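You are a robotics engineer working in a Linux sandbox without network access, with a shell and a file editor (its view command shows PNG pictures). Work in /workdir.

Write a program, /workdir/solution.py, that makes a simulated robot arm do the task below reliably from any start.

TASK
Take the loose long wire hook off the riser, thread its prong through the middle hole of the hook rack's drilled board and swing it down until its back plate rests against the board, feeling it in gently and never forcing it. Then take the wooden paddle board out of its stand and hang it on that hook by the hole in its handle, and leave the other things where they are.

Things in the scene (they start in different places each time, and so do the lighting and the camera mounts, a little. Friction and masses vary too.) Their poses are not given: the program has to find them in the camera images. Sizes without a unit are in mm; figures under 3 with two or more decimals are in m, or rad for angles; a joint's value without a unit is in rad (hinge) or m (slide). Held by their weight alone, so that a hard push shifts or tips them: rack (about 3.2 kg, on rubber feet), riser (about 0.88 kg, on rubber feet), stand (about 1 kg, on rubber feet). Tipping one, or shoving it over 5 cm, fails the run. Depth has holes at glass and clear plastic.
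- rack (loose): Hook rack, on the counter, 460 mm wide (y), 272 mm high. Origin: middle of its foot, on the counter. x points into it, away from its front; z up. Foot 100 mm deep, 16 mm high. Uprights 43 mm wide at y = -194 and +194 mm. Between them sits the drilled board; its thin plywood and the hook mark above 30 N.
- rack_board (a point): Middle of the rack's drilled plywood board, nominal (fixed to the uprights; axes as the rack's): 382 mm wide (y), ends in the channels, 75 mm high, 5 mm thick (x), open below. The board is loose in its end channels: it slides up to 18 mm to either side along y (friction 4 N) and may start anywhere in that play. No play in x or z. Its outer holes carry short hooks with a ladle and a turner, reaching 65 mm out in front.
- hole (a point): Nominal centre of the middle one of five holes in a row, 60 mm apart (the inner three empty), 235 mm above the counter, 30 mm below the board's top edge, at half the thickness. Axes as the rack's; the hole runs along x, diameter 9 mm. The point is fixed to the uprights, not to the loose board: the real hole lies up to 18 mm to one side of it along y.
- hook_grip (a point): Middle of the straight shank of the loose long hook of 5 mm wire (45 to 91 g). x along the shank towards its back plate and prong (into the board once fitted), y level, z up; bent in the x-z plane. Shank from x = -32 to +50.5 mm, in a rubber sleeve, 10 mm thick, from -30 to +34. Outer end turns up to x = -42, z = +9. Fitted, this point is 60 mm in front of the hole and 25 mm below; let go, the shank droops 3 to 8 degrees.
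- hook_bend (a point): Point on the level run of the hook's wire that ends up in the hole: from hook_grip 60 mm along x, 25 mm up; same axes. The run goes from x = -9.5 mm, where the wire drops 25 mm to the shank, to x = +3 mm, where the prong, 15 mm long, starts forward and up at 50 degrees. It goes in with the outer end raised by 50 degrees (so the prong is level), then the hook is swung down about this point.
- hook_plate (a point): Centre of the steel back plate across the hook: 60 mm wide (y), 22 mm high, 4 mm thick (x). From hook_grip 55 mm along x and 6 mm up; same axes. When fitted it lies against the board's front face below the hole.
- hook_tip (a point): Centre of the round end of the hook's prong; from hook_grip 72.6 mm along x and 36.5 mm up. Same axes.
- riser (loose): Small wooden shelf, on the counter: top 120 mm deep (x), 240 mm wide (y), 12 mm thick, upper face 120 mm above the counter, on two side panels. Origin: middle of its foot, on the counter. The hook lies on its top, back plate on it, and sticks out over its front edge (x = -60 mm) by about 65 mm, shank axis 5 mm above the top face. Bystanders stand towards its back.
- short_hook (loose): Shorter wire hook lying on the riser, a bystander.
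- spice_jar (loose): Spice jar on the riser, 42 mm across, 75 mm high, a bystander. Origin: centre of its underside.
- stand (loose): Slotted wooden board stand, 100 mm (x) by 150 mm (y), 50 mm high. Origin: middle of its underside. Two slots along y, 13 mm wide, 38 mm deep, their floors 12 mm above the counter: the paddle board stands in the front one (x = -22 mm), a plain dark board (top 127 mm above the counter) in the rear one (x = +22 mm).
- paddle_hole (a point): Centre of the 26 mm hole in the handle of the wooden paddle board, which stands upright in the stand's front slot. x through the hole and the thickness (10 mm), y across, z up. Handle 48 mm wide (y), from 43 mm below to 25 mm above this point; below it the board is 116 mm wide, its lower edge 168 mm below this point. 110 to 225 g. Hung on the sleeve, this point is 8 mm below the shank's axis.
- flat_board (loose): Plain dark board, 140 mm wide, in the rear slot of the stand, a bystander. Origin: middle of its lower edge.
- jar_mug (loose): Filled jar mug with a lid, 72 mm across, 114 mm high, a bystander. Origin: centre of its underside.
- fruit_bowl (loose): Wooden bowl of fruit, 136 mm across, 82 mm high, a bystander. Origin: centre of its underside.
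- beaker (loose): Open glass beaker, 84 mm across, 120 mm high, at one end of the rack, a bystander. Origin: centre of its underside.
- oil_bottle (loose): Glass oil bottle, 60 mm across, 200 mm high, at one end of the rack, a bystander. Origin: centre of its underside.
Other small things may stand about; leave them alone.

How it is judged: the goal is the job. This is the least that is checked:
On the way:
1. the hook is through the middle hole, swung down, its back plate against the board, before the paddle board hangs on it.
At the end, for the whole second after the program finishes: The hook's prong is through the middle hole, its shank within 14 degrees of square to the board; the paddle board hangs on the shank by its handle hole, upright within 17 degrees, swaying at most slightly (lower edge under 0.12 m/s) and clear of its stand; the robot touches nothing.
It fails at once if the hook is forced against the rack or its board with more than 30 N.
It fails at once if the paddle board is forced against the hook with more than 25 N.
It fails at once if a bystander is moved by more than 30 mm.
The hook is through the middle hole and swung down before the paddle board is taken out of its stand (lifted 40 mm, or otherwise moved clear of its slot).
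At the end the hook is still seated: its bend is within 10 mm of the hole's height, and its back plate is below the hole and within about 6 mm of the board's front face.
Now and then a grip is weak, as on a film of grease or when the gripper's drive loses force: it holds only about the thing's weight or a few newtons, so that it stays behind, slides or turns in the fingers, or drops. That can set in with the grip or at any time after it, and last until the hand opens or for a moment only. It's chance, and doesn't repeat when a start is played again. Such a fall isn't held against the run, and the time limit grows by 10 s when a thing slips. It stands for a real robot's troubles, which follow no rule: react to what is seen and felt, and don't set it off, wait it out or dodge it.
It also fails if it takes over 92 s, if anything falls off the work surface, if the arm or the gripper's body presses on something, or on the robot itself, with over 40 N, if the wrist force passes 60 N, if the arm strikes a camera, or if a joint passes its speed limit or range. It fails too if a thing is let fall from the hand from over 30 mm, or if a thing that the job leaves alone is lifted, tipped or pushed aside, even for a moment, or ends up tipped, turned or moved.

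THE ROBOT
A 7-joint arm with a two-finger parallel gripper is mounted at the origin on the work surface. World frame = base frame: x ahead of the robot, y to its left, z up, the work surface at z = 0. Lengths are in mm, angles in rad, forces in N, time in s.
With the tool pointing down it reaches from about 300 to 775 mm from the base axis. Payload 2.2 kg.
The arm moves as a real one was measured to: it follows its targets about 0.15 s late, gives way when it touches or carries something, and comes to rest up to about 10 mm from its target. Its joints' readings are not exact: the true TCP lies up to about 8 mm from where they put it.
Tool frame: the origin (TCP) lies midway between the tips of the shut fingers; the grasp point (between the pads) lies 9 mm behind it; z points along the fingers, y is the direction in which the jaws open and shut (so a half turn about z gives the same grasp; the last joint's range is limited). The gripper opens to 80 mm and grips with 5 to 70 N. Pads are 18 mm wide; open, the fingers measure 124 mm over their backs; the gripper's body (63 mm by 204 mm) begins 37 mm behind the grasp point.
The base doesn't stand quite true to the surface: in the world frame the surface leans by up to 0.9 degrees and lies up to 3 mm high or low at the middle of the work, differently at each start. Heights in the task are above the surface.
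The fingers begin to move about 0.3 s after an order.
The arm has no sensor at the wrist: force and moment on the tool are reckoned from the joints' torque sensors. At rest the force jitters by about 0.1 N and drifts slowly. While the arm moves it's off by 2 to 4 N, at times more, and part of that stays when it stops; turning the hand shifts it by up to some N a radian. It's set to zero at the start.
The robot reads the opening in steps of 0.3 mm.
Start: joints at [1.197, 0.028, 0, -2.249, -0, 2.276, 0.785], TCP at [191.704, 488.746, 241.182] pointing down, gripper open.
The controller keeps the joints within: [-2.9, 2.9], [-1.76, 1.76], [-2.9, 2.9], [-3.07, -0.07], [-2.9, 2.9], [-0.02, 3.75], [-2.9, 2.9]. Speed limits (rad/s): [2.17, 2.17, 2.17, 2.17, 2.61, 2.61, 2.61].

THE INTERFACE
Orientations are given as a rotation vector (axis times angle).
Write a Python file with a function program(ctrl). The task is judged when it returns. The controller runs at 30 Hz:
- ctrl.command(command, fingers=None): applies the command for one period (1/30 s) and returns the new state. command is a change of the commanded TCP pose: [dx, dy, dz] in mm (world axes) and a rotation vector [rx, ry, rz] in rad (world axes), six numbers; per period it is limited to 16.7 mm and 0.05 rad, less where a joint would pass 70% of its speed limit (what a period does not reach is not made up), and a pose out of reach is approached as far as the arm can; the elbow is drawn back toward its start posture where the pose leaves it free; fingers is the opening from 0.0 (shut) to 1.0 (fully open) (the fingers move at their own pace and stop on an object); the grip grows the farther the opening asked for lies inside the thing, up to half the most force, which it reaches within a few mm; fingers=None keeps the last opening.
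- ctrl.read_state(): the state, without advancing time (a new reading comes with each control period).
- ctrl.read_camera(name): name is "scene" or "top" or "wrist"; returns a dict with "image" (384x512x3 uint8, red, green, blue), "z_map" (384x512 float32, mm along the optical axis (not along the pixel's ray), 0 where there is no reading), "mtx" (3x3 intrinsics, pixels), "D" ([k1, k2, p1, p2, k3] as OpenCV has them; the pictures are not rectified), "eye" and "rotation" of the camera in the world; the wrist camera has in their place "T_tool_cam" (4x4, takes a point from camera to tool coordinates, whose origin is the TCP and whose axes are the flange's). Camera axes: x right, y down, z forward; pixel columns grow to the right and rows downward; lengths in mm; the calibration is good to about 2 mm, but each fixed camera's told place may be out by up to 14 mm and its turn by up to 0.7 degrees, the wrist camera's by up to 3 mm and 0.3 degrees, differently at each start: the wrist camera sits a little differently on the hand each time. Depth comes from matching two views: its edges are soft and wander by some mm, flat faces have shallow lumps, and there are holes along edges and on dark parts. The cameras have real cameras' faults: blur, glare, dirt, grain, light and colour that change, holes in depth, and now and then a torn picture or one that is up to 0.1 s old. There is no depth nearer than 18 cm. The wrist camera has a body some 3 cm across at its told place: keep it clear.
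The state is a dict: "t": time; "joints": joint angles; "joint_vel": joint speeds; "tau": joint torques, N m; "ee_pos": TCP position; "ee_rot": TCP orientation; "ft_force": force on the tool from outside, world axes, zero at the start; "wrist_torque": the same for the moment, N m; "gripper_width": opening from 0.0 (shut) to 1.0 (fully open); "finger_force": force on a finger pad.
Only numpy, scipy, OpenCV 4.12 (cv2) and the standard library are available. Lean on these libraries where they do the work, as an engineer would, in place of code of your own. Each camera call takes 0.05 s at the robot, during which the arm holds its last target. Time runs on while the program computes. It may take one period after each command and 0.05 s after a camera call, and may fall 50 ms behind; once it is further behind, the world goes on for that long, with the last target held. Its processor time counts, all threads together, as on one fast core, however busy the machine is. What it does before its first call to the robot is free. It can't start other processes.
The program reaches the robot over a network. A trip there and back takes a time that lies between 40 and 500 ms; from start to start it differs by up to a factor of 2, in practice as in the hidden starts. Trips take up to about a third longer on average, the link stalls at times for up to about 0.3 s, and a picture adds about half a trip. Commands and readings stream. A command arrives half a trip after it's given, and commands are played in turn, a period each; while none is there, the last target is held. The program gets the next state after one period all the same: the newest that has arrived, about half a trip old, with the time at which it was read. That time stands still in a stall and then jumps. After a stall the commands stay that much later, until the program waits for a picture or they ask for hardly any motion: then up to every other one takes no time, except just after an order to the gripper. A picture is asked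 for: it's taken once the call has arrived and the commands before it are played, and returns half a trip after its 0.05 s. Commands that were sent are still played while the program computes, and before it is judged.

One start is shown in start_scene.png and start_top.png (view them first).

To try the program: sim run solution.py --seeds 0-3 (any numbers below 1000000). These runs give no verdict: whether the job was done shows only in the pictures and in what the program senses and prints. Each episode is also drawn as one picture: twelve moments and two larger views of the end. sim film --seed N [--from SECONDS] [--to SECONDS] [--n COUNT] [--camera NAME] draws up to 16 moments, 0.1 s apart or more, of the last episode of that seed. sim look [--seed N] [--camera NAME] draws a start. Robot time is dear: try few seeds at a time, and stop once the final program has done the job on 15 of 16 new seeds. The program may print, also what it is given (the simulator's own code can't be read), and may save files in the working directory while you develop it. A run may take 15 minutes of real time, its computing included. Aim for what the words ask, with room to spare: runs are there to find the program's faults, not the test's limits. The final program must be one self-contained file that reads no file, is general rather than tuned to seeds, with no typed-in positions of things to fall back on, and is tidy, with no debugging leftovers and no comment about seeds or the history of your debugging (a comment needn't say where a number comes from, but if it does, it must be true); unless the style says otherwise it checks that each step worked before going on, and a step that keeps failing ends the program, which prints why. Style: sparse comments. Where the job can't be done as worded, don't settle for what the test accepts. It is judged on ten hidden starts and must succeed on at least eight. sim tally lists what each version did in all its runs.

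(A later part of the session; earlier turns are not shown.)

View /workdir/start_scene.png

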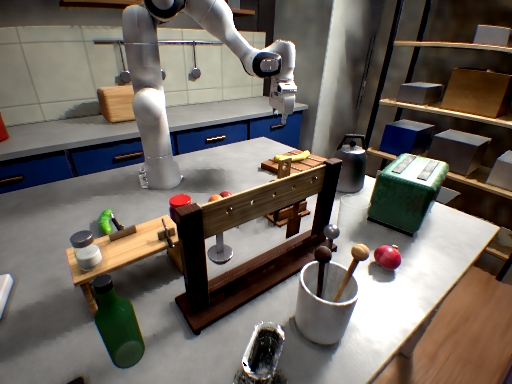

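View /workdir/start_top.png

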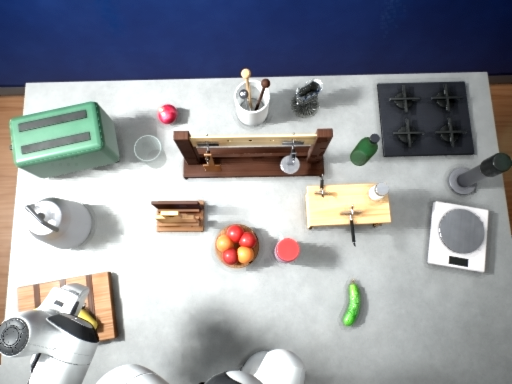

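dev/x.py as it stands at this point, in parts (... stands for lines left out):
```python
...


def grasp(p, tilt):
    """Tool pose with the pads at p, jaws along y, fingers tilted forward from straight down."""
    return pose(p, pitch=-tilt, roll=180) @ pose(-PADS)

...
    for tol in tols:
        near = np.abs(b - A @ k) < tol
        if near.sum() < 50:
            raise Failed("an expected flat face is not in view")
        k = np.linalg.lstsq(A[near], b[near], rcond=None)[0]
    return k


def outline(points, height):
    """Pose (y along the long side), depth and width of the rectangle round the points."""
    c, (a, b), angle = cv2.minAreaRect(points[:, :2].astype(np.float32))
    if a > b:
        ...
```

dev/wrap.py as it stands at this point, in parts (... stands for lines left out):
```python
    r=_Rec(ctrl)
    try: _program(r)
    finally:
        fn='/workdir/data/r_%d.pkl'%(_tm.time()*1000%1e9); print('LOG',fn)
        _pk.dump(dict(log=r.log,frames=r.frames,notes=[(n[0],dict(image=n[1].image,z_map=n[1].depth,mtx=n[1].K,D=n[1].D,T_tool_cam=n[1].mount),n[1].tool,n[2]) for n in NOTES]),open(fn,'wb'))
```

```bash
cd /workdir; python3 dev/notes.py data/r_218610533.pkl /tmp/b1.png 9:12; python3 dev/notes.py data/r_218614657.pkl /tmp/b2.png 9:12; python3 -c "
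import cv2,numpy as np; cv2.imwrite('/tmp/b.png',np.vstack([cv2.imread('/tmp/b%d.png'%i) for i in (1,2)]))"
```

View /tmp/b.png

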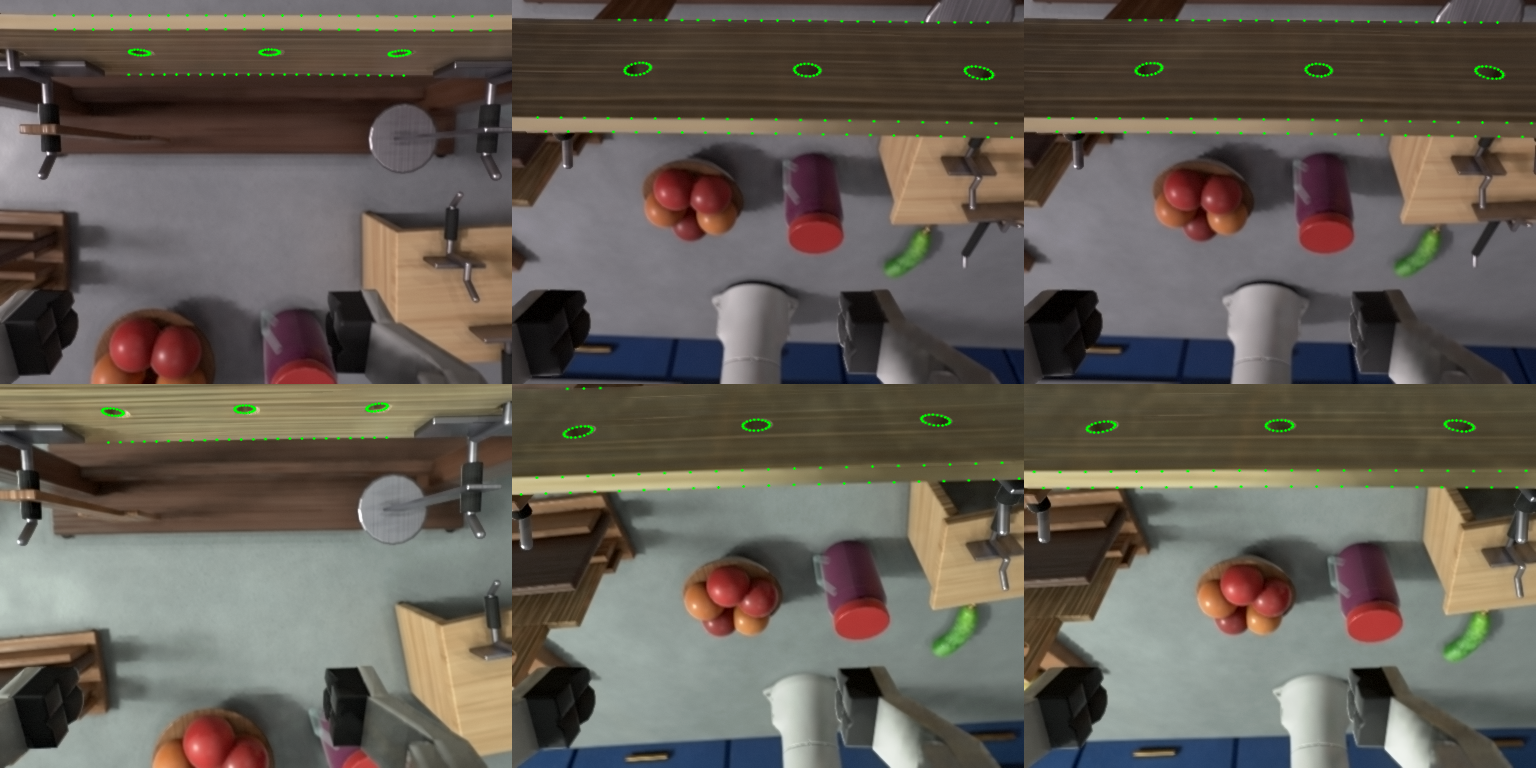

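```bash
cd /workdir; cat > solution.py <<'E'
"""Fits the long wire hook to the rack's middle hole, then hangs the paddle board on it.

Poses are 4x4 matrices in mm; angles are in degrees except in rotation vectors.
"""
from collections import namedtuple

import cv2
import numpy as np
from numpy.linalg import inv, norm
from scipy.optimize import differential_evolution, least_squares
from scipy.spatial.transform import Rotation

DT = 1 / 30
X, Y, Z = np.eye(3)
ORIGIN = np.zeros(3)

LINKS = [(0, 333, 0), (0, 0, -np.pi / 2), (0, 316, np.pi / 2), (82.5, 0, np.pi / 2),
         (-82.5, 384, -np.pi / 2), (0, 0, np.pi / 2), (88, 0, np.pi / 2)]
JOINT_SPEED = 0.95
PADS = np.array([0, 0, -9.0])

WIRE = np.array([[-42, 0, 9], [-32, 0, 0], [50.5, 0, 0], [50.5, 0, 25], [63, 0, 25], [72.6, 0, 36.5]])
KNEE, TIP = WIRE[4], WIRE[5]
RODS = [(a, b, 2.5) for a, b in zip(WIRE, WIRE[1:])] + [(-30 * X, 34 * X, 5.0)]
PLATE = (np.array([55, 0, 6.0]), np.array([2, 30, 11.0]))
HANDLE = (np.array([0, 0, -12.0]), np.array([5, 24, 37.0]))
BLADE = (np.array([0, 0, -105.5]), np.array([5, 58, 62.5]))

HOOK_TILT, PADDLE_TILT, RAISE = 22.0, 15.0, 48.0
GOOD_MATCH, POOR_MATCH = 0.48, 0.36


class Failed(Exception):
    pass


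# Geometry

def rigid(p, rotvec=ORIGIN):
    T = np.eye(4)
    T[:3, :3] = cv2.Rodrigues(np.asarray(rotvec, float))[0]
    T[:3, 3] = p
    return T


def pose(p=ORIGIN, yaw=0.0, pitch=0.0, roll=0.0):
    """A positive pitch turns x downwards."""
    return rigid(p, Rotation.from_euler("ZYX", [yaw, pitch, roll], degrees=True).as_rotvec())


def nudge(v):
    return rigid(v[:3], np.radians(v[3:]))


def apply(T, p):
    return p @ T[:3, :3].T + T[:3, 3]


def shifted(T, d):
    return rigid(d) @ T


def turn(A, B):
    return Rotation.from_matrix(B[:3, :3] @ A[:3, :3].T).as_rotvec()


def offset(A, B):
    """The nudge that takes A to B."""
    D = inv(A) @ B
    return np.r_[D[:3, 3], np.degrees(turn(np.eye(4), D))]


def yaw_of(T):
    return np.degrees(np.arctan2(-T[0, 1], T[1, 1]))


def upright(T):
    return pose(T[:3, 3], yaw_of(T))


def grasp(p, tilt):
    """Tool pose with the pads at p, jaws along y, fingers tilted forward from straight down."""
    return pose(p, pitch=-tilt, roll=180) @ rigid(-PADS)


def unit(v):
    return v / norm(v, axis=-1, keepdims=True)


def capped(v, most):
    return v * min(1.0, most / max(norm(v), 1e-9))


# Arm

class Arm:
    """Streams poses, trimming out the friction error at a chosen point of the tool."""
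    LAG = 7

    def __init__(self, ctrl):
        self.ctrl = ctrl
        self.take(ctrl.read_state())
        self.sent = self.goal = self.T
        self.past = [self.T] * self.LAG
        self.trim, self.twist = np.zeros(3), np.zeros(3)
        self.point = PADS
        self.tare()

    def take(self, state):
        self.state, self.t = state, state["t"]
        self.T = rigid(state["ee_pos"], state["ee_rot"])
        self.width = 80 * state["gripper_width"]

    def tare(self):
        self.zero = self.state["ft_force"].copy()

    def force(self):
        return self.state["ft_force"] - self.zero

    def error(self):
        return apply(self.past[0], self.point) - apply(self.T, self.point)

    def step(self, goal, gain=0.0, slack=None, opening=None):
        """With a slack (N), the trim yields to any force beyond it."""
        self.goal = goal
        want = rigid(ORIGIN, self.twist) @ goal
        want = shifted(want, apply(goal, self.point) - apply(want, self.point) + self.trim)
        delta = np.r_[want[:3, 3] - self.sent[:3, 3], turn(self.sent, want)]
        before = self.t
        self.take(self.ctrl.command(delta, None if opening is None else opening / 80))
        self.sent, self.past = want, self.past[1:] + [goal]
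        if gain and 0 < self.t - before < 2.5 * DT:
            e = self.error()
            if slack is not None:
                e = e + self.force() - np.clip(self.force(), -slack, slack)
            self.trim = capped(self.trim + gain * DT * (capped(e, 8) + 0.7 * capped(e, 0.7)), 40)
            self.twist = capped(self.twist + 0.5 * gain * DT * turn(self.T, self.past[0]), 0.12)

    def haste(self, goal):
        """Share of the joint speed allowance that a step to goal would take."""
        T, columns = np.eye(4), []
        for (a, d, twist), q in zip(LINKS, self.state["joints"]):
            T = T @ rigid(a * X, twist * X) @ rigid(d * Z, q * Z)
            columns.append(np.r_[np.cross(T[:3, 2], self.T[:3, 3] - T[:3, 3]), T[:3, 2]])
        delta = np.r_[goal[:3, 3] - self.goal[:3, 3], turn(self.goal, goal)]
        return np.abs(np.linalg.lstsq(np.transpose(columns), delta, rcond=None)[0]).max() / (JOINT_SPEED * DT)

    def path(self, goal, speed):
        start, a, b = self.goal, apply(self.goal, self.point), apply(goal, self.point)
        r = turn(start, goal)
        stride = DT / 1.5 / max(0.2, norm(b - a) / speed, np.degrees(norm(r)) / 50)

        def at(u):
            s = u * u * (3 - 2 * u)
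            T = rigid(ORIGIN, s * r) @ start
            return shifted(T, a + s * (b - a) - apply(T, self.point))

        u = 0.0
        while u < 1:
            u = min(1.0, u + stride / np.clip(self.haste(at(min(1.0, u + stride))), 1, 5))
            yield at(u)

    def move(self, goal, speed=300.0, gain=0.0, slack=None, opening=None):
        start, trail = self.state["ft_force"], [self.goal]
        for T in self.path(goal, speed):
            self.step(T, gain, slack, opening)
            trail.append(T)
            if norm(self.state["ft_force"] - start) > 17:
                for back in trail[:-20:-1]:
                    self.step(back)
                raise Failed("the hand ran into something")

    def hold(self, seconds, gain=0.0, slack=None):
        for _ in range(round(seconds / DT)):
            self.step(self.goal, gain, slack)

    def settle(self, tolerance, seconds=1.5, slack=None):
        self.hold(0.25)
        for _ in range(round(seconds / DT)):
            if norm(self.error()) < tolerance:
                break
            self.step(self.goal, 2.0, slack)

    def rest(self):
        seen = []
        for _ in range(45):
            self.step(self.goal)
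            if not seen or self.t > seen[-1][0]:
                seen.append((self.t, apply(self.T, 100 * X)))
            if len(seen) > 7 and norm(seen[-1][1] - seen[-4][1]) < 0.4:
                break

    def shut(self):
        for i in range(60):
            self.step(self.goal, opening=0)
            if self.width < 1 or (i > 12 and self.state["finger_force"] > 25):
                break
        self.hold(0.1)

    def open(self, opening):
        for _ in range(60):
            self.step(self.goal, opening=opening)
            if self.width > opening - 4:
                break
        self.point = PADS

    def look(self, name="wrist"):
        shot = self.ctrl.read_camera(name)
        self.take(self.ctrl.read_state())
        return View(shot, self.T, self.width)


# Pictures

class View:
    rays = {}

    def __init__(self, shot, tool, width):
        self.K, self.D, self.depth, self.image = shot["mtx"], shot["D"], shot["z_map"], shot["image"]
        self.tool, self.width, self.mount = tool, width, shot.get("T_tool_cam")
        self.T = rigid(shot["eye"], shot["rotation"]) if self.mount is None else tool @ self.mount
        self.eye = self.T[:3, 3]
        self.tensor = None

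    def cloud(self, frame=np.eye(4)):
        key = self.K.tobytes()
        if key not in self.rays:
            h, w = self.depth.shape
            uv = np.dstack(np.meshgrid(np.arange(w), np.arange(h))).astype(float)
            n = cv2.undistortPoints(uv.reshape(-1, 1, 2), self.K, self.D).reshape(h, w, 2)
            self.rays[key] = np.dstack([n, np.ones((h, w))])
        return apply(inv(frame) @ self.T, self.rays[key] * np.where(self.depth > 0, self.depth, np.nan)[..., None])

    def project(self, p):
        c = (p - self.eye) @ self.T[:3, :3]
        n = c[..., :2] / np.maximum(c[..., 2:], 1.0)
        r2 = np.minimum((n * n).sum(-1, keepdims=True), 1.5)
        return n * (1 + self.D[0] * r2 + self.D[1] * r2 * r2) * self.K.diagonal()[:2] + self.K[:2, 2]

    def log_image(self):
        return np.log(self.image.astype(np.float32) + 30)

    def contrast(self, uv, n):
        """Colour gradient across edges with normals n, and the whole gradient, at the pixels uv."""
        if self.tensor is None:
            stress_hue = np.eye(3, dtype=np.float32) * 2 - 1 / 3
            im = cv2.transform(cv2.GaussianBlur(self.log_image(), (0, 0), 0.9), stress_hue)
            gx, gy = (cv2.Sobel(im, -1, dx, 1 - dx, scale=1 / 8) for dx in (1, 0))
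            mean = np.full((1, 3), 1 / 3, np.float32)
            self.tensor = cv2.merge([cv2.transform(g, mean) for g in (gx * gx, gx * gy, gy * gy)])
        S = cv2.remap(self.tensor, uv.astype(np.float32), None, cv2.INTER_LINEAR)
        across = S[..., 0] * n[..., 0] ** 2 + 2 * S[..., 1] * n[..., 0] * n[..., 1] + S[..., 2] * n[..., 1] ** 2
        return np.sqrt(np.abs(across)), np.sqrt(S[..., 0] + S[..., 2])

    def behind_fingers(self, p):
        ray = apply(inv(self.tool), p + np.linspace(0, 0.9, 30)[:, None, None] * (self.eye - p))
        beside = np.abs(np.abs(ray[..., 1]) - self.width / 2 - 11) < 13
        return (beside & (np.abs(ray[..., 0]) < 13) & (ray[..., 2] < 3)).any(0)


def within(P, low, high):
    return ((P > low) & (P < high)).all(-1)


def thinned(points, most):
    return points[::max(1, len(points) // most)]


def fit_plane(a, b, tolerances, share=50):
    """Robust k with b = k0*a0 + k1*a1 + k2."""
    if len(b) < 100:
        raise Failed("an expected flat face is not in view")
    A, k = np.c_[a, np.ones(len(a))], np.array([0, 0, np.percentile(b, share)])
    for tolerance in tolerances:
        near = np.abs(b - A @ k) < tolerance
        k = np.linalg.lstsq(A[near], b[near], rcond=None)[0]
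    return k


def blobs(P, mask, join, least):
    n, label = cv2.connectedComponents(cv2.dilate(mask.astype(np.uint8), np.ones((join, join))))
    return [P[mask & (label == i)] for i in np.flatnonzero(np.bincount(label[mask], minlength=n) >= least)]


def outline(points, height):
    """Pose (y along the long side), depth and width of the rectangle round the points."""
    c, (a, b), angle = cv2.minAreaRect(points[:, :2].astype(np.float32))
    if a > b:
        a, b, angle = b, a, angle + 90
    return pose([*c, height], (angle + 90) % 180 - 90), a, b


# Models: a signed distance, and the edges (points and tangents) seen from an eye

def box_distance(p, centre, half):
    q = np.abs(p - centre) - half
    return norm(np.maximum(q, 0), axis=-1) + np.minimum(q.max(-1), 0)


def hook_distance(p):
    d = box_distance(p, *PLATE)
    for a, b, r in RODS:
        s = np.clip((p - a) @ (b - a) / ((b - a) @ (b - a)), 0, 1)
        d = np.minimum(d, norm(p - a - s[..., None] * (b - a), axis=-1) - r)
    return d


def paddle_distance(p):
    solid = np.minimum(box_distance(p, *HANDLE), box_distance(p, *BLADE))
    return np.maximum(solid, 13 - norm(p[..., 1:], axis=-1))


def line(a, b, n):
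    a, b = np.asarray(a, float), np.asarray(b, float)
    return a + (np.arange(n)[:, None] + 0.5) / n * (b - a), np.tile(unit(b - a), (n, 1))


def arc(centre, u, v, radius, n, span=np.pi):
    a = ((np.arange(n)[:, None] + 0.5) * 2 / n - 1) * span
    return centre + radius * (np.cos(a) * u + np.sin(a) * v), np.cos(a) * v - np.sin(a) * u


def visible(parts, eye, distance, reach):
    p, t = (np.vstack(x) for x in zip(*parts))
    ray = p + np.r_[0, np.geomspace(1.5, reach, 14)][:, None, None] * unit(eye - p)
    seen = distance(ray).min(0) > -0.4
    return p[seen], t[seen]


def hook_edges(eye):
    parts, half = [], PLATE[1] - 0.3
    for axis, n in enumerate((5, 14, 6)):
        for signs in ((1, 1), (1, -1), (-1, 1), (-1, -1)):
            middle, reach = PLATE[0] + np.insert(signs, axis, 0) * half, np.eye(3)[axis] * (half[axis] - 0.6)
            parts.append(line(middle - reach, middle + reach, n))
    for (a, b, r), n in zip(RODS, (4, 28, 5, 6, 10, 20)):
        p, t = line(a, b, n)
        side = r * unit(np.cross(t, eye - p))
        parts += [(p + side, t), (p - side, t)]
    for end, before in ((TIP, KNEE), (WIRE[0], WIRE[1])):
        side = unit(np.cross(end - before, eye - end))
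        parts.append(arc(end, unit(np.cross(eye - end, side)), side, 2.5, 9, 1.4))
    parts += [arc(x * X, unit(eye * [0, 1, 1]), unit(np.cross(X, eye)), 5, 8, 1.0) for x in (-30, 34)]
    return visible(parts, eye, hook_distance, 45)


def paddle_edges(eye):
    half = [(24, 25), (24, -43), (58, -43), (58, -168)]
    rim = half + [(-y, z) for y, z in half[::-1]]
    parts = [line((-5, y, z), (5, y, z), 5) for y, z in rim]
    for x in (-5, 5):
        parts.append(arc(x * X, Y, Z, 13, 24))
        parts += [line((x, *a), (x, *b), 10) for a, b in zip(rim, rim[1:] + rim[:1])]
    return visible(parts, eye, paddle_distance, 150)


def board_edges(eye):
    face = 2.5 * np.sign(eye[0])
    parts = [arc(np.array([face, y, 0]), Y, Z, 4.5, 20) for y in (-60, 0, 60)]
    parts += [line([x, -85, z], [x, 85, z], 24) for x, z in ((face, 30), (-face, 30), (face, -45))]
    return tuple(np.vstack(x) for x in zip(*parts))


def behind(T, distance, eye, margin=1.0):
    """Test for points that the body at T hides from the eye."""
    def hidden(p):
        ray = p + np.linspace(0.02, 0.75, 60)[:, None, None] * (eye - p)
        return distance(apply(inv(T), ray)).min(0) < margin
    return hidden


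def board_distance(p):
    return box_distance(p, -7.5 * Z, np.array([2.5, 191, 37.5]))


# Model fitting

def edge_points(view, T, edges, hidden):
    p, t = edges(apply(inv(T), view.eye))
    w = apply(T, p)
    uv = view.project(w)
    keep = within(uv, 3, np.array(view.depth.shape[::-1]) - 4) & ~view.behind_fingers(w)
    if hidden:
        keep &= ~hidden(w)
    along = unit(view.project(apply(T, p + 0.1 * t)) - uv + 1e-9)
    return p[keep], uv[keep], (along[:, ::-1] * [1, -1])[keep]


def match(view, uv, n):
    across, whole = view.contrast(uv, n)
    return ((across / (whole + 0.015)) ** 2).mean(1)


def search(view, T, edges, spread, hidden):
    p, _, n = edge_points(view, T, edges, hidden)
    if len(p) < 30:
        return T

    def cost(u):
        v = u.T * spread
        R = T[:3, :3] @ Rotation.from_rotvec(v[:, 3:], degrees=True).as_matrix()
        w = p @ R.transpose(0, 2, 1) + apply(T, v[:, :3])[:, None]
        return 0.01 * (u * u).sum(0) - match(view, view.project(w), n)

    best = differential_evolution(cost, [(-1, 1)] * 6, x0=np.zeros(6), maxiter=24, popsize=16, mutation=(0.3, 0.8),
                                  tol=0, seed=0, polish=False, vectorized=True, updating="deferred")
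    return T @ nudge(best.x * spread)


def fit_edges(view, guess, edges, spread, hidden=None):
    """Lays a model's edges on the picture's, within about +-spread of the guess. Returns pose and match."""
    spread = np.array(spread, float)
    T = search(view, guess, edges, spread, hidden)
    stiff = 10 / spread ** 2
    for window in (2.5, 2, 1.5, 1.5):
        p, uv, n = edge_points(view, T, edges, hidden)
        if len(p) < 30:
            return guess, 0.0
        s = np.linspace(-2.5, 2.5, 41) * window
        g = view.contrast(uv[:, None] + s[:, None] * n[:, None], n[:, None])[0]
        peak = np.pad((g[:, 1:-1] >= g[:, :-2]) & (g[:, 1:-1] > g[:, 2:]), ((0, 0), (1, 1)))
        strength = peak * g / (g + 0.03) * np.exp(-0.5 * (s / window) ** 2)
        d, w = s[strength.argmax(1)], strength.max(1)
        J = np.stack([((view.project(apply(T @ nudge(e), p)) - uv) * n).sum(1) for e in 0.1 * np.eye(6)], 1) * 10
        v, pull = np.zeros(6), stiff * offset(T, guess)
        for _ in range(4):
            W = w / (1 + ((d - J @ v) / (0.5 * window)) ** 2)
            v = np.linalg.solve(J.T * W @ J + np.diag(stiff), J.T @ (W * d) + pull)
        T = T @ nudge(v)
    return T, float(match(view, view.project(apply(T, p))[None], n)[0])


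def fit_depth(points, guess, distance, spread):
    """Lays a model's surface on world points. Returns the pose and the share of points that lie on it."""
    if len(points) < 40:
        return guess, 0.0
    local = apply(inv(guess), thinned(points, 500))
    fit = least_squares(lambda v: np.r_[distance(apply(inv(nudge(v)), local)), 2 * v / spread],
                        np.zeros(6), loss="soft_l1", max_nfev=25)
    return guess @ nudge(fit.x), float(np.mean(np.abs(fit.fun[:-6]) < 2.5))


# Finding things

Layout = namedtuple("Layout", "rack riser paddle")


def survey(view):
    """Rough poses of the board's middle, the riser's top and the paddle's hole, from the top camera."""
    P = view.cloud()
    area = within(P[..., :2], (300, -480), (850, 480))
    counter = P[area][::7]
    k = fit_plane(counter[:, :2], counter[:, 2], (25, 12, 7, 5), 35)
    H = np.where(area, P[..., 2] - P[..., :2] @ k[:2] - k[2], -99)

    def best(name, options):
        error, T = min(options, key=lambda o: o[0], default=(np.inf, None))
        if error > 50:
            raise Failed(f"the {name} is not seen")
        return T

    tall = (outline(b, 235) for b in blobs(P, (H > 225) & (H < 290), 21, 300))
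    rack = best("rack", [(abs(wide - 431), T) for T, _, wide in tall])
    level = cv2.morphologyEx(((H > 108) & (H < 134)).astype(np.uint8), cv2.MORPH_CLOSE, np.ones((3, 3)))
    level = cv2.morphologyEx(level, cv2.MORPH_OPEN, np.ones((7, 7))) > 0
    flat = (outline(b, 120) for b in blobs(P, level & area, 1, 800))
    riser = best("riser", [(abs(deep - 120) + abs(wide - 240), T) for T, deep, wide in flat])
    thin = (outline(b, 180) for b in blobs(P, (H > 150) & (H < 215), 3, 30))
    paddle = best("paddle board", [(abs(wide - 52) + abs(deep - 15), rigid(T[:3, 3])) for T, deep, wide in thin
                                   if deep < 32 and offset(rack, T)[0] < -100 and norm(offset(riser, T)[:2]) > 200])
    return Layout(rack, riser, paddle)


def find_hook_on_riser(view, riser):
    P = view.cloud(riser)
    top = P[within(P, (-45, -105, -25), (45, 105, 25))][::5]
    k = fit_plane(top[:, :2], top[:, 2], (8, 4, 2))
    P[..., 2] -= P[..., :2] @ k[:2] + k[2]
    overhang = within(P, (-170, -125, 3.5), (-62, 125, 18))
    shanks = [b for b in blobs(P, overhang, 9, 60) if outline(b, 0)[1] < 25]
    if not shanks:
        raise Failed("the hook is not on the riser")
    shank = max(shanks, key=len)
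    guess = pose([np.percentile(shank[:, 0], 2) + 42, np.median(shank[:, 1]), 5], outline(shank, 0)[0][0, 1] * 0)
    own = within(apply(inv(guess), P), (-55, -45, -1), (85, 45, 43))
    T, share = fit_depth(P[own], guess, hook_distance, (50, 50, 0.1, 0.1, 0.1, 30))
    if share < 0.6:
        raise Failed("the hook is not recognised on the riser")
    x, y = T[:2, 3]
    return riser @ shifted(T, k @ [x + 40, y, 1] * Z)


def find_board(view, rack):
    """Pose of the middle hole: roughly from depth, between the two short hooks, then from the picture."""
    P = view.cloud(rack)[::2, ::2]
    face = P[within(P, (-35, -150, -15), (35, 150, 18))]
    k = fit_plane(face[:, 1:], face[:, 0], (12, 5, 2, 1.5))
    T = rack @ pose((k[2] + 2.5) * X, -np.degrees(k[0]))
    P = view.cloud(T)
    face = P[within(P, (-5, -65, -80), (0, 65, 80))]
    if len(face) < 1000:
        raise Failed("the rack's board is not seen")
    z = np.percentile(face[:, 2], 0.7) + 43
    ends = [(P[within(P * [1, side, 1], (-70, 60, z - 40), (-30, 175, z - 5))][:, 1], side) for side in (1, -1)]
    middles = [np.median(ys) - 120 * side for ys, side in ends if len(ys) > 40]
    if not middles or np.ptp(middles) > 15:
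        raise Failed("the short hooks on the board are not seen")
    T, score = fit_edges(view, T @ rigid([0, np.mean(middles), z]), board_edges, (2, 6, 4, 1.3, 0.6, 0.5))
    if score < GOOD_MATCH:
        raise Failed("the holes in the board are not seen")
    return T


def find_paddle(view, guess, lowest):
    """The roughly upright paddle board near the guess, from its part down to `lowest` below the hole."""
    P = view.cloud(guess)
    handles = blobs(P, within(P, (-45, -90, -25), (45, 90, 45)), 3, 150)
    if not handles:
        raise Failed("the paddle board is not in its stand")
    handle = max(handles, key=len)
    T = guess @ outline(handle, np.percentile(handle[:, 2], 97) - 25)[0]
    own = within(view.cloud(T), (-18, -70, -lowest), (18, 70, 35))
    T, share = fit_depth(view.cloud()[own], T, paddle_distance, (30, 30, 30, 2, 10, 20))
    if share < 0.7:
        raise Failed("the paddle board is not recognised")
    return fit_edges(view, T, paddle_edges, (1, 2, 2, 1, 0.7, 0.7), lambda p: apply(inv(T), p)[:, 2] < -lowest)[0]


def find_seated_hook(view, hole):
    """The hook's pose if it sits in the hole with its plate on the board, else None."""
    guess = hole @ pose([3, 0, -1], pitch=-5) @ rigid(-KNEE)
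    own = within(view.cloud(hole), (-115, -40, -55), (-9, 40, 10))
    T, share = fit_depth(view.cloud()[own], guess, hook_distance, (4, 10, 4, 2, 15, 10))
    if share < 0.6:
        return None
    T, _ = fit_edges(view, T, hook_edges, (4, 2, 1, 3, 0.5, 1), behind(hole, board_distance, view.eye, 0))
    board, _ = fit_edges(view, hole, board_edges, (3, 5, 3, 0.5, 0.3, 0.5), behind(T, hook_distance, view.eye))
    v = offset(board, T @ rigid(KNEE))
    return T if within(v, (-1.5, -5, -6, -15, -13, -10), (8, 5, 5, 15, 3, 10)) else None


# The job

def retry(what, action, times=3):
    for left in range(times)[::-1]:
        try:
            return action()
        except Failed as why:
            if not left:
                raise Failed(f"{what}: {why}") from None
            print(f"{what}: {why}; trying again")


class Job:
    def __init__(self, ctrl):
        self.arm = Arm(ctrl)
        self.layout = retry("survey", lambda: survey(self.arm.look("top")))
        self.mount = self.arm.look().mount
        self.held = None
        self.hole = None

    def view_from(self, frame, tilt, target, distance, above=0.0, opening=None):
        """Brings the camera to see a point of the frame at an angle above the picture's middle."""
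        T = upright(frame) @ grasp(ORIGIN, tilt)
        ray = np.array([0, -np.sin(np.radians(above)), np.cos(np.radians(above))])
        T = shifted(T, apply(frame, target) - apply(T @ self.mount, distance * ray))
        self.arm.point = PADS
        self.arm.move(T, 380, opening=opening)
        self.arm.rest()

    def rise(self, height):
        self.arm.move(shifted(self.arm.goal, max(0, height - self.arm.goal[2, 3]) * Z))

    def carrying(self, thing):
        return thing @ inv(self.held)

    def track(self, edges, spread, slips, hidden=None):
        """Measures the held thing in the hand again; returns how far it has moved there."""
        best = (self.held, 0.0)
        for guesses in ([np.eye(4)], [np.eye(4)] + slips):
            view = self.arm.look()
            for slip in guesses:
                T, score = fit_edges(view, view.tool @ self.held @ slip, edges, spread, hidden and hidden(view))
                score -= 0.0 if np.allclose(slip, np.eye(4)) else 0.04
                best = max(best, (inv(view.tool) @ T, score), key=lambda b: b[1])
            if best[1] > GOOD_MATCH and np.abs(offset(self.held, best[0])).max() < 3.5:
                break
        if best[1] < POOR_MATCH:
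            raise Failed("it is not seen in the hand")
        moved, self.held = offset(self.held, best[0]), best[0]
        return moved

    def track_hook(self, board=None):
        if self.arm.width < 3:
            raise Failed("the hook has left the hand")
        grip = apply(inv(self.held), PADS)
        slips = [pose(grip, pitch=a) @ rigid(x * X - grip) for a in (-12, 0, 12, 24, 38, 52, 68) for x in (0, 8)][1:]
        hidden = None if board is None else lambda view: behind(board, board_distance, view.eye, 0)
        self.track(hook_edges, (5, 4, 3, 3, 6, 1.5), slips, hidden)

    def check_hook_grip(self):
        self.track_hook()
        v = offset(grasp(ORIGIN, HOOK_TILT), inv(self.held))
        if self.arm.width < 7 or not within(v[[0, 2, 4]], (-18, -14, -10), (18, 14, 10)):
            raise Failed("the hook has slipped in the fingers")

    def take_hook(self):
        arm, riser = self.arm, self.layout.riser
        self.view_from(riser, 15, -60 * X, 255, opening=44)
        hook = retry("finding the hook", lambda: find_hook_on_riser(arm.look(), riser), 2)
        grip = grasp(4 * X, HOOK_TILT)
        arm.move(shifted(hook @ grip, 28 * Z), 200)
        arm.settle(2.5)
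        seen, score = fit_edges(arm.look(), hook, hook_edges, (6, 6, 4, 1, 1, 2))
        if score > GOOD_MATCH:
            hook = upright(seen)
        arm.tare()
        arm.move(hook @ grip, 40, 1.5, 3)
        arm.settle(1.5, 0.7, 3)
        arm.shut()
        self.held, self.shelf = inv(arm.T) @ hook, hook
        arm.move(shifted(arm.goal, 22 * Z), 60)
        arm.hold(0.2)
        self.check_hook_grip()
        self.rise(hook[2, 3] + 140)

    def put_hook_back(self):
        """Lays the hook on the riser; if it has turned in the fingers, the riser turns it back."""
        arm, grip = self.arm, apply(inv(self.held), PADS)
        reach = PLATE[0][0] - grip[0]
        droop = np.clip(-offset(grasp(ORIGIN, HOOK_TILT), inv(self.held))[4] * -1, 0, 75)

        def at(angle, lift):
            a = np.radians(angle)
            return self.shelf @ grasp(np.array([grip[0] + reach * (1 - np.cos(a)) + 2, 0, reach * np.sin(a) + lift]), HOOK_TILT)

        arm.point = PADS
        if norm(arm.goal[:2, 3] - at(droop, 0)[:2, 3]) > 60:
            self.rise(330)
            arm.move(at(droop, 130))
        arm.move(at(droop, 20), 150)
        arm.settle(2)
        arm.tare()
        arm.move(at(droop, 1), 40, 1.5, 5)
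        for angle in np.arange(droop, 0, -1.2):
            arm.step(at(angle, 1), 1.5, 6)
        arm.move(at(0, 0), 40, 1.5, 6)
        arm.settle(1.5, 0.5, 6)

    def hook_at(self, frame, p, pitch, point):
        """Tool pose that puts a point of the hook at p in the frame."""
        self.arm.point = apply(self.held, point)
        return self.carrying(frame @ pose(p, pitch=pitch) @ rigid(-point))

    def sight_hole(self):
        """The arm's errors change with its posture, so the hole is measured twice: from the front,
        and from behind with the hand turned as it will be for threading."""
        arm, rack = self.arm, self.layout.rack
        self.view_from(rack, 33, -8 * Y, 235, 19)
        self.hole = retry("finding the hole", lambda: find_board(arm.look(), rack))
        self.check_hook_grip()
        arm.move(self.hook_at(self.hole, [22, 0, 62], RAISE, TIP))
        arm.move(self.hook_at(self.hole, [28, 0, 48], RAISE, TIP), 60, 1.5)
        arm.rest()

        def from_behind():
            view = arm.look()
            hidden = behind(view.tool @ self.held, hook_distance, view.eye)
            T, _ = fit_edges(view, self.hole, board_edges, (6, 10, 5, 0.8, 0.4, 0.8), hidden)
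            T, score = fit_edges(view, T, board_edges, (3, 3, 3, 0.6, 0.4, 0.6), hidden)
            if score < GOOD_MATCH:
                raise Failed("the holes are not seen from behind")
            return T

        try:
            return retry("sighting the hole", from_behind)
        finally:
            arm.move(self.hook_at(self.hole, [-28, 0, 48], RAISE, TIP), 120)

    def feel_in(self, aim):
        """Slides the prong in; if it meets the board instead, backs off and returns False."""
        arm = self.arm
        arm.move(self.hook_at(aim, -27 * X, RAISE, TIP), 120)
        arm.settle(2, 1.0)
        self.check_hook_grip()
        x, waited = -27.0, 0
        while x < 11.5:
            if x < -9:
                arm.tare()
            if -10 < x < -7 and norm((arm.error() @ aim[:3, :3])[1:]) > 0.8 and waited < 40:
                waited += 1
                x += 0.04
            else:
                x += 0.55 if x < -12 else 0.28
            arm.step(self.hook_at(aim, x * X, RAISE, TIP), 1.8, 1.5)
            if arm.force() @ aim[:3, 0] < -5.5:
                break
        arm.hold(0.25, 1.0, 1.5)
        if apply(inv(aim) @ arm.T @ self.held, TIP)[0] > 6:
            return True
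        arm.move(self.hook_at(aim, -27 * X, RAISE, TIP), 50)
        return False

    def swing_pose(self, aim, s):
        """From threaded (0) to hanging level (1), turning about the wire in the hole."""
        frame = aim @ nudge(0.8 * s * offset(aim, self.hole))
        return self.hook_at(frame, [-2.3 + 4.8 * s, 0, -0.5], RAISE - (RAISE + 2) * s, KNEE)

    def swing_down(self, aim):
        arm = self.arm
        for u in np.linspace(0, 1, 105):
            s = u * u * (3 - 2 * u)
            arm.step(self.swing_pose(aim, s), 1.5, 2.5)
            if norm(arm.force()) > 13:
                self.unthread(aim, s)
                raise Failed("the hook jams in the hole")
        arm.hold(0.25, 1.5, 2.5)
        level, into = arm.goal, self.hole[:3, 0]
        for push in np.arange(0, 8, 0.25):
            if arm.force() @ into < -4:
                break
            arm.step(shifted(level, push * into), 1.0)
        arm.move(shifted(arm.goal, -2 * into), 20)
        try:
            self.track_hook(self.hole)
            v = offset(self.hole, arm.T @ self.held @ rigid(KNEE))
            if not within(v[:5], (-5, -9, -7, -15, -14), (10, 9, 7, 15, 14)):
                raise Failed("the hook has not followed the hand into its seat")
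        except Failed:
            self.unthread(aim, 1)
            raise

    def unthread(self, aim, start):
        for s in np.arange(start, 0, -0.015):
            self.arm.step(self.swing_pose(aim, s), 1.5, 2.5)
        self.arm.move(self.hook_at(aim, -35 * X, RAISE, TIP), 30, 1.5, 2.5)

    def thread_hook(self):
        sighted = self.sight_hole()
        for miss in (ORIGIN, 2.5 * Z, -2.5 * Z, 2.5 * Y, -2.5 * Y):
            aim = sighted @ rigid(miss)
            if self.feel_in(aim):
                return self.swing_down(aim)
            print("the prong met the board; trying beside that spot")
        raise Failed("the prong does not find the hole")

    def seated_hook(self):
        self.view_from(self.hole, 25, np.array([-35, 0, -25]), 235, 8, opening=74)
        hook = find_seated_hook(self.arm.look(), self.hole)
        return find_seated_hook(self.arm.look(), self.hole) if hook is None else hook

    def let_go(self, opening):
        self.arm.open(opening)
        self.held = None
        self.arm.move(self.arm.goal @ rigid([-6, 0, -45]), 130)

    def fit_hook(self):
        trouble = Failed("the hook did not stay seated")
        self.hole = None
        try:
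            self.take_hook()
            self.thread_hook()
        except Failed as why:
            trouble = why
            if self.held is not None and self.arm.width > 3:
                if self.hole is not None:
                    self.arm.move(shifted(self.arm.goal, -45 * self.hole[:3, 0]), 100)
                self.put_hook_back()
                self.hole = None
        self.let_go(44)
        hook = None if self.hole is None else self.seated_hook()
        if hook is None:
            raise trouble
        return hook

    def track_paddle(self):
        if not 42 < self.arm.width < 54:
            raise Failed("the paddle board has left the hand")
        slips = [pose(z * Z, pitch=a) for z in (0, -10, -20) for a in (0, -9, 9)][1:]
        return self.track(paddle_edges, (3, 4, 6, 3, 5, 2), slips)

    def take_paddle(self):
        arm, guess = self.arm, self.layout.paddle
        self.view_from(guess, 25, -10 * Z, 240, 15, opening=74)
        paddle = retry("finding the paddle board", lambda: find_paddle(arm.look(), guess, 105), 2)
        grip = upright(paddle) @ grasp(ORIGIN, PADDLE_TILT)
        arm.move(shifted(grip, 48 * Z), 200)
        arm.settle(2.5)
        seen, score = fit_edges(arm.look(), paddle, paddle_edges, (5, 5, 4, 1, 1, 1.5),
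                                lambda p: apply(inv(paddle), p)[:, 2] < -105)
        if score > POOR_MATCH:
            paddle = seen
        grip = upright(paddle) @ grasp(ORIGIN, PADDLE_TILT)
        arm.tare()
        arm.move(grip, 60, 1.5, 3)
        arm.settle(1.5, 0.7, 3)
        arm.shut()
        self.held = inv(arm.T) @ paddle
        arm.tare()
        arm.move(shifted(grip, 24 * paddle[:3, 2]), 60, 1.0, 4)
        arm.hold(0.2)
        try:
            if self.track_paddle()[2] < -6:
                raise Failed("the paddle board slides in the fingers")
        except Failed:
            arm.move(shifted(arm.goal, (paddle - arm.T @ self.held)[2, 3] * paddle[:3, 2]), 50, 1.0, 3)
            self.let_go(74)
            raise
        arm.move(shifted(grip, 50 * paddle[:3, 2]), 90)
        self.rise(grip[2, 3] + 145)

    def paddle_at(self, hook, x, z):
        self.arm.point = self.held[:3, 3]
        return self.carrying(pose(apply(hook, np.array([x, 0, z])), yaw_of(hook)))

    def slide_on(self, hook):
        """Passes the handle's hole over the hook's upturned end, and on to the middle of the sleeve."""
        arm = self.arm
        arm.move(self.paddle_at(hook, -68, 4), 150)
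        arm.settle(2)
        self.track_paddle()
        view = arm.look()
        hidden = behind(view.tool @ self.held, paddle_distance, view.eye)
        seen, score = fit_edges(view, hook, hook_edges, (4, 6, 0.5, 0.3, 0.3, 0.7), hidden)
        if score > POOR_MATCH:
            hook = seen
        arm.move(self.paddle_at(hook, -62, 4), 40, 1.5)
        arm.settle(1.5, 0.7)
        arm.tare()
        for x in np.r_[-62:-28:0.65, -28:6:0.9]:
            arm.step(self.paddle_at(hook, x, np.interp(x, (-40, -22), (4, 0))), 1.5, 2.5)
            if norm(arm.force()) > 7:
                break
        else:
            self.track_paddle()
            if norm(offset(hook, arm.T @ self.held)[1:3]) < 12:
                return hook
        for back in np.arange(x, -68, -1.0):
            arm.step(self.paddle_at(hook, back, np.interp(back, (-40, -22), (4, 0))), 1.0, 2.5)
        raise Failed("the handle caught on the hook")

    def hang_paddle(self, hook):
        arm = self.arm
        retry("taking the paddle board", self.take_paddle)
        arm.move(shifted(self.paddle_at(hook, -75, 4), 135 * Z))
        arm.move(self.paddle_at(hook, -75, 4), 170)
        hook = retry("sliding the handle on", lambda: self.slide_on(hook))
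        arm.move(self.paddle_at(hook, 5, -7.5), 15, 1.5, 2.5)
        arm.hold(0.35, 1.5, 2.5)
        self.let_go(76)
        arm.rest()
        hanging = pose(apply(hook, np.array([5, 0, -8.0])), yaw_of(hook))

        def check():
            T, score = fit_edges(arm.look(), hanging, paddle_edges, (8, 5, 5, 4, 7, 5))
            if score < POOR_MATCH or norm(offset(hanging, T)[1:3]) > 12:
                raise Failed("it is not seen hanging on the hook")

        retry("checking the paddle board", check)
        arm.hold(1.0)

    def run(self):
        self.arm.move(shifted(self.arm.goal, [30, -20, 70]))
        hook = retry("fitting the hook", self.fit_hook)
        print(f"hook seated at {self.arm.t:.1f} s")
        self.hang_paddle(hook)
        print(f"paddle board hung at {self.arm.t:.1f} s")


def program(ctrl):
    try:
        Job(ctrl).run()
    except Failed as why:
        print(f"stopped: {why}")
E
cat > dev/wrap.py <<'E'

import pickle as _pk, time as _tm, sys as _sys
_program = program
NOTES=[]; _R=[None]
def _caller(d=2):
    f=_sys._getframe(d); n=[]
    while f and f.f_code.co_name!='program':
        if not isinstance(f.f_locals.get('self'),Arm) and f.f_code.co_name not in('<lambda>','retry','track','view_from','_fe','_fd'): n.append(f.f_code.co_name)
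        f=f.f_back
    return n
class _Rec:
    def __init__(s, c): s.c=c; s.log=[]; s.frames=[]; s.arm=None; s.last=None; s.t=0
    def command(s, d, fingers=None):
        a=s.arm=_sys._getframe(1).f_locals['self']; w=_caller()[0]
        if 'SABOTAGE' in globals(): fingers=SABOTAGE(s,w,fingers)
        st=s.c.command(d,fingers); s.t=st['t']
        s.log.append(dict(st,who=w,goal=a.goal,trim=a.trim,twist=a.twist,err=a.error(),point=a.point,zero=a.zero)); return st
    def read_state(s): return s.c.read_state()
    def read_camera(s, n):
        c=s.c.read_camera(n); st=s.c.read_state(); s.t=st['t']
        s.frames.append(dict(c,s=st,name=n,tag='top' if n=='top' else '%s %.1f'%(_caller()[0],st['t']))); return c
_fe0,_fd0=fit_edges,fit_depth
def _fe(view,guess,edges,spread,hidden=None):
    T,q=_fe0(view,guess,edges,spread,hidden); k=edges.__name__[:-6]
    NOTES.append(dict(kind=k,t=_R[0].t,who='<'.join(_caller()[:2]),frame=len(_R[0].frames)-1,T=T,guess=guess,q=q,d=offset(guess,T),spread=spread)); return T,q
def _fd(p,guess,dist,spread):
    T,q=_fd0(p,guess,dist,spread)
    NOTES.append(dict(kind='depth',t=_R[0].t,who='<'.join(_caller()[:2]),frame=len(_R[0].frames)-1,T=T,guess=guess,q=q,d=offset(guess,T),n=len(p))); return T,q
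fit_edges,fit_depth=_fe,_fd
def program(ctrl):
    r=_R[0]=_Rec(ctrl)
    try: _program(r)
    finally:
        fn='/workdir/data/r_%d.pkl'%(_tm.time()*1000%1e9); print('LOG',fn)
        _pk.dump(dict(log=r.log,frames=r.frames,notes=NOTES),open(fn,'wb'))
E
cat > dev/run.sh <<'E'
#!/bin/bash
cd /workdir; cat solution.py dev/wrap.py $2 > dev/x.py; sim run dev/x.py --seeds $1 > /tmp/run.txt
awk '/^seed [0-9]+:/{s=$2; sub(":","",s)} /LOG/{system("mv "$2" data/s"s".pkl"); next} /printed:/{next} {sub(/peaks.*limit\): /,""); print}' /tmp/run.txt
E
chmod +x dev/run.sh
cat > dev/notes.py <<'E'
import sys,pickle,os
exec(open('solution.py').read())
np.set_printoptions(precision=1,suppress=True,linewidth=170)
def V(c): return View(c,rigid(c['s']['ee_pos'],c['s']['ee_rot']),80*c['s']['gripper_width'])
def load(s): return pickle.load(open('data/s%s.pkl'%s,'rb'))
if __name__=='__main__':
    d=load(sys.argv[1]); t0,t1=(float(sys.argv[3]),float(sys.argv[4])) if len(sys.argv)>3 else (0,999)
    ims={}
    for i,c in enumerate(d['frames']):
        if i<2 or not t0<=c['s']['t']<=t1: continue
        N=[n for n in d['notes'] if n['frame']==i]; v=V(c); im=v.image[...,::-1].copy(); best={}
        for n in N:
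            if n['q']>best.get(n['kind'],{'q':-1})['q']: best[n['kind']]=n
        for k,n in best.items():
            print('%5.1f %-6s %-36s q=%.2f'%(n['t'],k,n['who'],n['q']),n['d'],n.get('n',''),'(%d fits)'%len(N) if len(N)>3 else '')
            if k!='depth':
                for u in edge_points(v,n['T'],globals()[k+'_edges'],None)[1]: cv2.circle(im,tuple(np.round(u*8).astype(int)),6,(0,255,0) if k!='board' else (0,0,255),-1,cv2.LINE_AA,3)
        cv2.putText(im,c['tag'],(5,378),0,.6,(0,255,255),1); ims[i]=im
    ims=list(ims.values()); W=4 if len(ims)>9 else 3
    while len(ims)%W: ims.append(ims[0]*0)
    if len(sys.argv)>2: cv2.imwrite(sys.argv[2],np.vstack([np.hstack(ims[i:i+W]) for i in range(0,len(ims),W)]))
E
dev/run.sh 3-6; for s in 3 4 5 6; do echo == $s; python3 dev/notes.py $s /tmp/n$s.png; done
```

```text
seed 3: ran (54.59 s, 1.18 s of it while the program computed)
  {'wrist_N': 5.97, 'joint_speed': 0.69}
    hook seated at 31.6 s
    paddle board hung at 53.2 s
seed 4: ran (55.16 s, 1.13 s of it while the program computed)
  {'wrist_N': 5.03, 'joint_speed': 0.65}
    hook seated at 30.8 s
    paddle board hung at 53.8 s
seed 5: ran (56.18 s, 1.19 s of it while the program computed)
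  {'wrist_N': 5.51, 'joint_speed': 0.69}
    hook seated at 31.6 s
    paddle board hung at 54.8 s
seed 6: ran (55.05 s, 1.12 s of it while the program computed)
  {'wrist_N': 5.74, 'joint_speed': 0.47}
    hook seated at 30.1 s
    paddle board hung at 53.7 s
seed 3 drawn, picture: /workdir/pics/film_20_3.png
seed 4 drawn, picture: /workdir/pics/film_20_4.png
seed 5 drawn, picture: /workdir/pics/film_20_5.png
seed 6 drawn, picture: /workdir/pics/film_20_6.png
4 run
== 3
  4.5 depth  find_hook_on_riser<take_hook         q=0.94 [-0.7  1.5 -0.3  0.   0.   5.6] 2329 
  6.4 hook   take_hook<fit_hook                   q=0.57 [ 4.1  3.2 -1.1 -0.   0.1 -0. ]  
  9.8 hook   track_hook<check_hook_grip           q=0.65 [ 0.5 -0.4  1.   0.  -0.5 -0.1]  
 12.5 board  find_board<sight_hole                q=0.66 [ 0.5  0.1 -2.2 -0.5 -0.4  0.1]  
 12.7 hook   track_hook<check_hook_grip           q=0.64 [-0.2  0.   0.5  0.2  0.1 -0.2]  
 16.4 board  from_behind<sight_hole               q=0.66 [-0.  -0.  -0.  -0.  -0.1 -0.1]  
 19.3 hook   track_hook<check_hook_grip           q=0.61 [ 0.1 -0.1 -0.  -0.4  1.   0.3]  
 29.0 hook   track_hook<swing_down                q=0.63 [ 0.  -0.1 -0.3  0.  -0.2 -0.2]  
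 31.6 depth  find_seated_hook<seated_hook         q=0.93 [-3.  -3.3 -2.2 -1.1 -1.7 -0.3] 1511 
 31.6 hook   find_seated_hook<seated_hook         q=0.66 [ 0.1  0.2 -0.1  0.7 -0.  -0. ]  
 31.6 board  find_seated_hook<seated_hook         q=0.69 [-0.2 -2.5 -1.   0.  -0.1 -0.1]  
 34.2 depth  find_paddle<take_paddle              q=0.95 [-11.9  -1.7  -0.4  -0.2  -1.   -0.7] 6893 
 34.2 paddle find_paddle<take_paddle              q=0.62 [-0.2 -0.1 -0.9 -0.  -0.2  0.1]  
 36.1 paddle take_paddle<hang_paddle              q=0.66 [ 0.3 -3.1 -1.9  0.  -0.   0.5]  
 39.4 paddle track_paddle<take_paddle             q=0.64 [ 1.  -0.3  0.7  0.2  2.2 -0.2]  
 44.5 paddle track_paddle<slide_on                q=0.59 [-0.2  0.4 -0.7 -0.1 -1.9  0.3]  
 44.7 hook   slide_on<hang_paddle                 q=0.71 [ 2.1  2.5 -0.   0.  -0.   0.1]  
 49.2 paddle track_paddle<slide_on                q=0.57 [-0.6  0.5 -0.6 -0.2  0.2 -0.2]  
 52.1 paddle check<hang_paddle                    q=0.61 [-1.  -1.  -1.8  0.2 -0.2  0.1]  
== 4
  4.7 depth  find_hook_on_riser<take_hook         q=0.95 [-1.1  1.6 -0.2  0.   0.   8.4] 2620 
  6.7 hook   take_hook<fit_hook                   q=0.61 [ 2.8  1.3  0.9 -0.  -0.2  0.8]  
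 10.0 hook   track_hook<check_hook_grip           q=0.67 [ 0.5  1.  -0.1 -0.3  0.7 -0.1]  
 13.0 board  find_board<sight_hole                q=0.68 [ 0.1  1.2 -0.6 -0.9 -0.   0.2]  
 13.2 hook   track_hook<check_hook_grip           q=0.67 [-0.3  0.1  0.7 -0.   0.5 -0.2]  
 16.4 board  from_behind<sight_hole               q=0.65 [-2.8 -9.3 -0.7 -0.3  0.1 -0.8]  
 18.9 hook   track_hook<check_hook_grip           q=0.67 [ 0.2  0.  -0.2 -0.1 -0.2 -0. ]  
 28.4 hook   track_hook<swing_down                q=0.65 [-0.1 -0.2  0.1  0.   0.6 -0.1]  
 30.8 depth  find_seated_hook<seated_hook         q=0.91 [-2.4 -4.2 -1.3 -3.  -0.7 -0.4] 1497 
 30.8 hook   find_seated_hook<seated_hook         q=0.64 [ 0.5 -0.1 -0.1  1.1  0.   0. ]  
 30.8 board  find_seated_hook<seated_hook         q=0.71 [ 0.7 -2.9  0.4  0.  -0.  -0.1]  
 33.1 depth  find_paddle<take_paddle              q=0.87 [-12.    1.3  -0.4  -0.7  -0.4   0.5] 2921 
 33.1 paddle find_paddle<take_paddle              q=0.63 [-1.3  0.1 -1.9 -0.1 -0.1 -0.1]  
 35.5 paddle take_paddle<hang_paddle              q=0.66 [-1.9 -2.7 -1.3  0.   0.4 -0.3]  
 39.8 paddle track_paddle<take_paddle             q=0.64 [ 0.6  1.   0.7  0.2  2.1 -0.2]  
 44.8 paddle track_paddle<slide_on                q=0.68 [-1.1  0.9 -2.1 -0.1 -1.7  0.2]  
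 45.0 hook   slide_on<hang_paddle                 q=0.74 [ 0.5  3.4 -0.   0.  -0.   0.3]  
 49.7 paddle track_paddle<slide_on                q=0.62 [-0.1 -0.2  0.9  0.   0.1 -0.1]  
 52.8 paddle check<hang_paddle                    q=0.62 [ 0.8 -0.7 -2.6 -0.3  0.   0.3]  
== 5
  4.6 depth  find_hook_on_riser<take_hook         q=0.93 [ 0.4  1.  -0.3 -0.   0.   0.5] 2163 
  6.9 hook   take_hook<fit_hook                   q=0.60 [ 3.2  4.   0.5 -0.   0.   0.2]  
 10.8 hook   track_hook<check_hook_grip           q=0.60 [ 0.6 -0.4  0.9  0.4  0.9 -0.2]  
 13.9 board  find_board<sight_hole                q=0.59 [ 0.1  0.9 -0.5 -0.1 -0.1  0. ]  
 14.2 hook   track_hook<check_hook_grip           q=0.66 [-0.4 -0.6  1.4  0.   0.   0.1]  
 17.5 board  from_behind<sight_hole               q=0.64 [-0.1  0.  -0.1 -0.  -0.  -0. ]  
 20.4 hook   track_hook<check_hook_grip           q=0.60 [ 0.4 -0.1 -0.6 -0.4 -0.5  0.1]  
 29.2 hook   track_hook<swing_down                q=0.59 [-0.2 -0.1 -0.5  0.5  1.2  0.1]  
 31.6 depth  find_seated_hook<seated_hook         q=0.91 [-2.2 -4.  -2.  -1.2 -0.6  1.1] 1353 
 31.6 hook   find_seated_hook<seated_hook         q=0.63 [ 0.2  0.   0.  -0.   0.  -0.6]  
 31.6 board  find_seated_hook<seated_hook         q=0.70 [ 0.2 -2.5 -0.   0.  -0.  -0.1]  
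 34.4 depth  find_paddle<take_paddle              q=0.92 [-12.3   0.   -0.5  -0.1   0.2   0.1] 3815 
 34.4 paddle find_paddle<take_paddle              q=0.70 [-0.9  0.5 -1.5  0.  -0.4  0. ]  
 36.8 paddle take_paddle<hang_paddle              q=0.58 [-0.8 -1.3 -2.3  0.1  0.   0.6]  
 41.2 paddle track_paddle<take_paddle             q=0.51 [-0.8  1.5  0.4  0.4  1.1  0.2]  
 46.1 paddle track_paddle<slide_on                q=0.49 [-0.3  0.5 -0.7 -0.2 -1.2  0. ]  
 46.3 hook   slide_on<hang_paddle                 q=0.69 [ 0.1  3.  -0.  -0.   0.  -0.1]  
 50.8 paddle track_paddle<slide_on                q=0.58 [-0.9  0.4 -1.  -0.  -0.7  0.4]  
 53.7 paddle check<hang_paddle                    q=0.56 [ 1.3 -1.4 -2.2 -0.2 -0.4  0. ]  
== 6
  3.6 depth  find_hook_on_riser<take_hook         q=0.94 [ 0.1 -0.5 -0.2 -0.   0.  -3. ] 2850 
  5.4 hook   take_hook<fit_hook                   q=0.55 [-1.1  1.1 -0.4 -0.1  0.1  0.8]  
  8.7 hook   track_hook<check_hook_grip           q=0.56 [-0.6  0.3 -0.4 -0.4  1.4 -0.1]  
 11.6 board  find_board<sight_hole                q=0.59 [-0.2  1.1 -0.7 -0.4  0.1  0. ]  
 11.8 hook   track_hook<check_hook_grip           q=0.62 [ 0.1 -0.   0.5  0.3  0.1 -0.1]  
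 15.3 board  from_behind<sight_hole               q=0.66 [ 0.  -0.   0.1  0.   0.1 -0. ]  
 18.3 hook   track_hook<check_hook_grip           q=0.57 [ 0.1 -0.  -0.2 -0.  -0.9 -0. ]  
 27.6 hook   track_hook<swing_down                q=0.53 [-0.1 -0.1 -0.4 -0.6  0.7  0.2]  
 30.1 depth  find_seated_hook<seated_hook         q=0.90 [-1.7 -3.2 -1.1 -1.4 -0.2  1. ] 1405 
 30.1 hook   find_seated_hook<seated_hook         q=0.55 [-0.2  0.4 -0.2 -0.5  0.  -0.2]  
 30.1 board  find_seated_hook<seated_hook         q=0.59 [ 0.6 -0.7  0.5  0.   0.  -0. ]  
 33.4 depth  find_paddle<take_paddle              q=0.92 [-12.3  -5.4  -0.5  -0.7  -0.7  -0.4] 3568 
 33.4 paddle find_paddle<take_paddle              q=0.58 [-0.5 -0.6 -0.6 -0.1  0.1  0.1]  
 35.4 paddle take_paddle<hang_paddle              q=0.57 [ 0.1 -0.4 -0.3 -0.   0.9  0. ]  
 39.6 paddle track_paddle<take_paddle             q=0.53 [ 0.7 -0.2 -0.3  0.1  3.5 -0.1]  
 44.7 paddle track_paddle<slide_on                q=0.58 [ 0.   0.3 -0.4  0.7 -1.2  0. ]  
 44.8 hook   slide_on<hang_paddle                 q=0.62 [ 1.6  3.3 -0.   0.  -0.   0. ]  
 49.5 paddle track_paddle<slide_on                q=0.50 [ 0.2 -0.2  1.2  0.2  0.3  0.1]  
 52.6 paddle check<hang_paddle                    q=0.58 [ 1.1 -0.8 -1.  -0.3  0.3 -0.6]
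```

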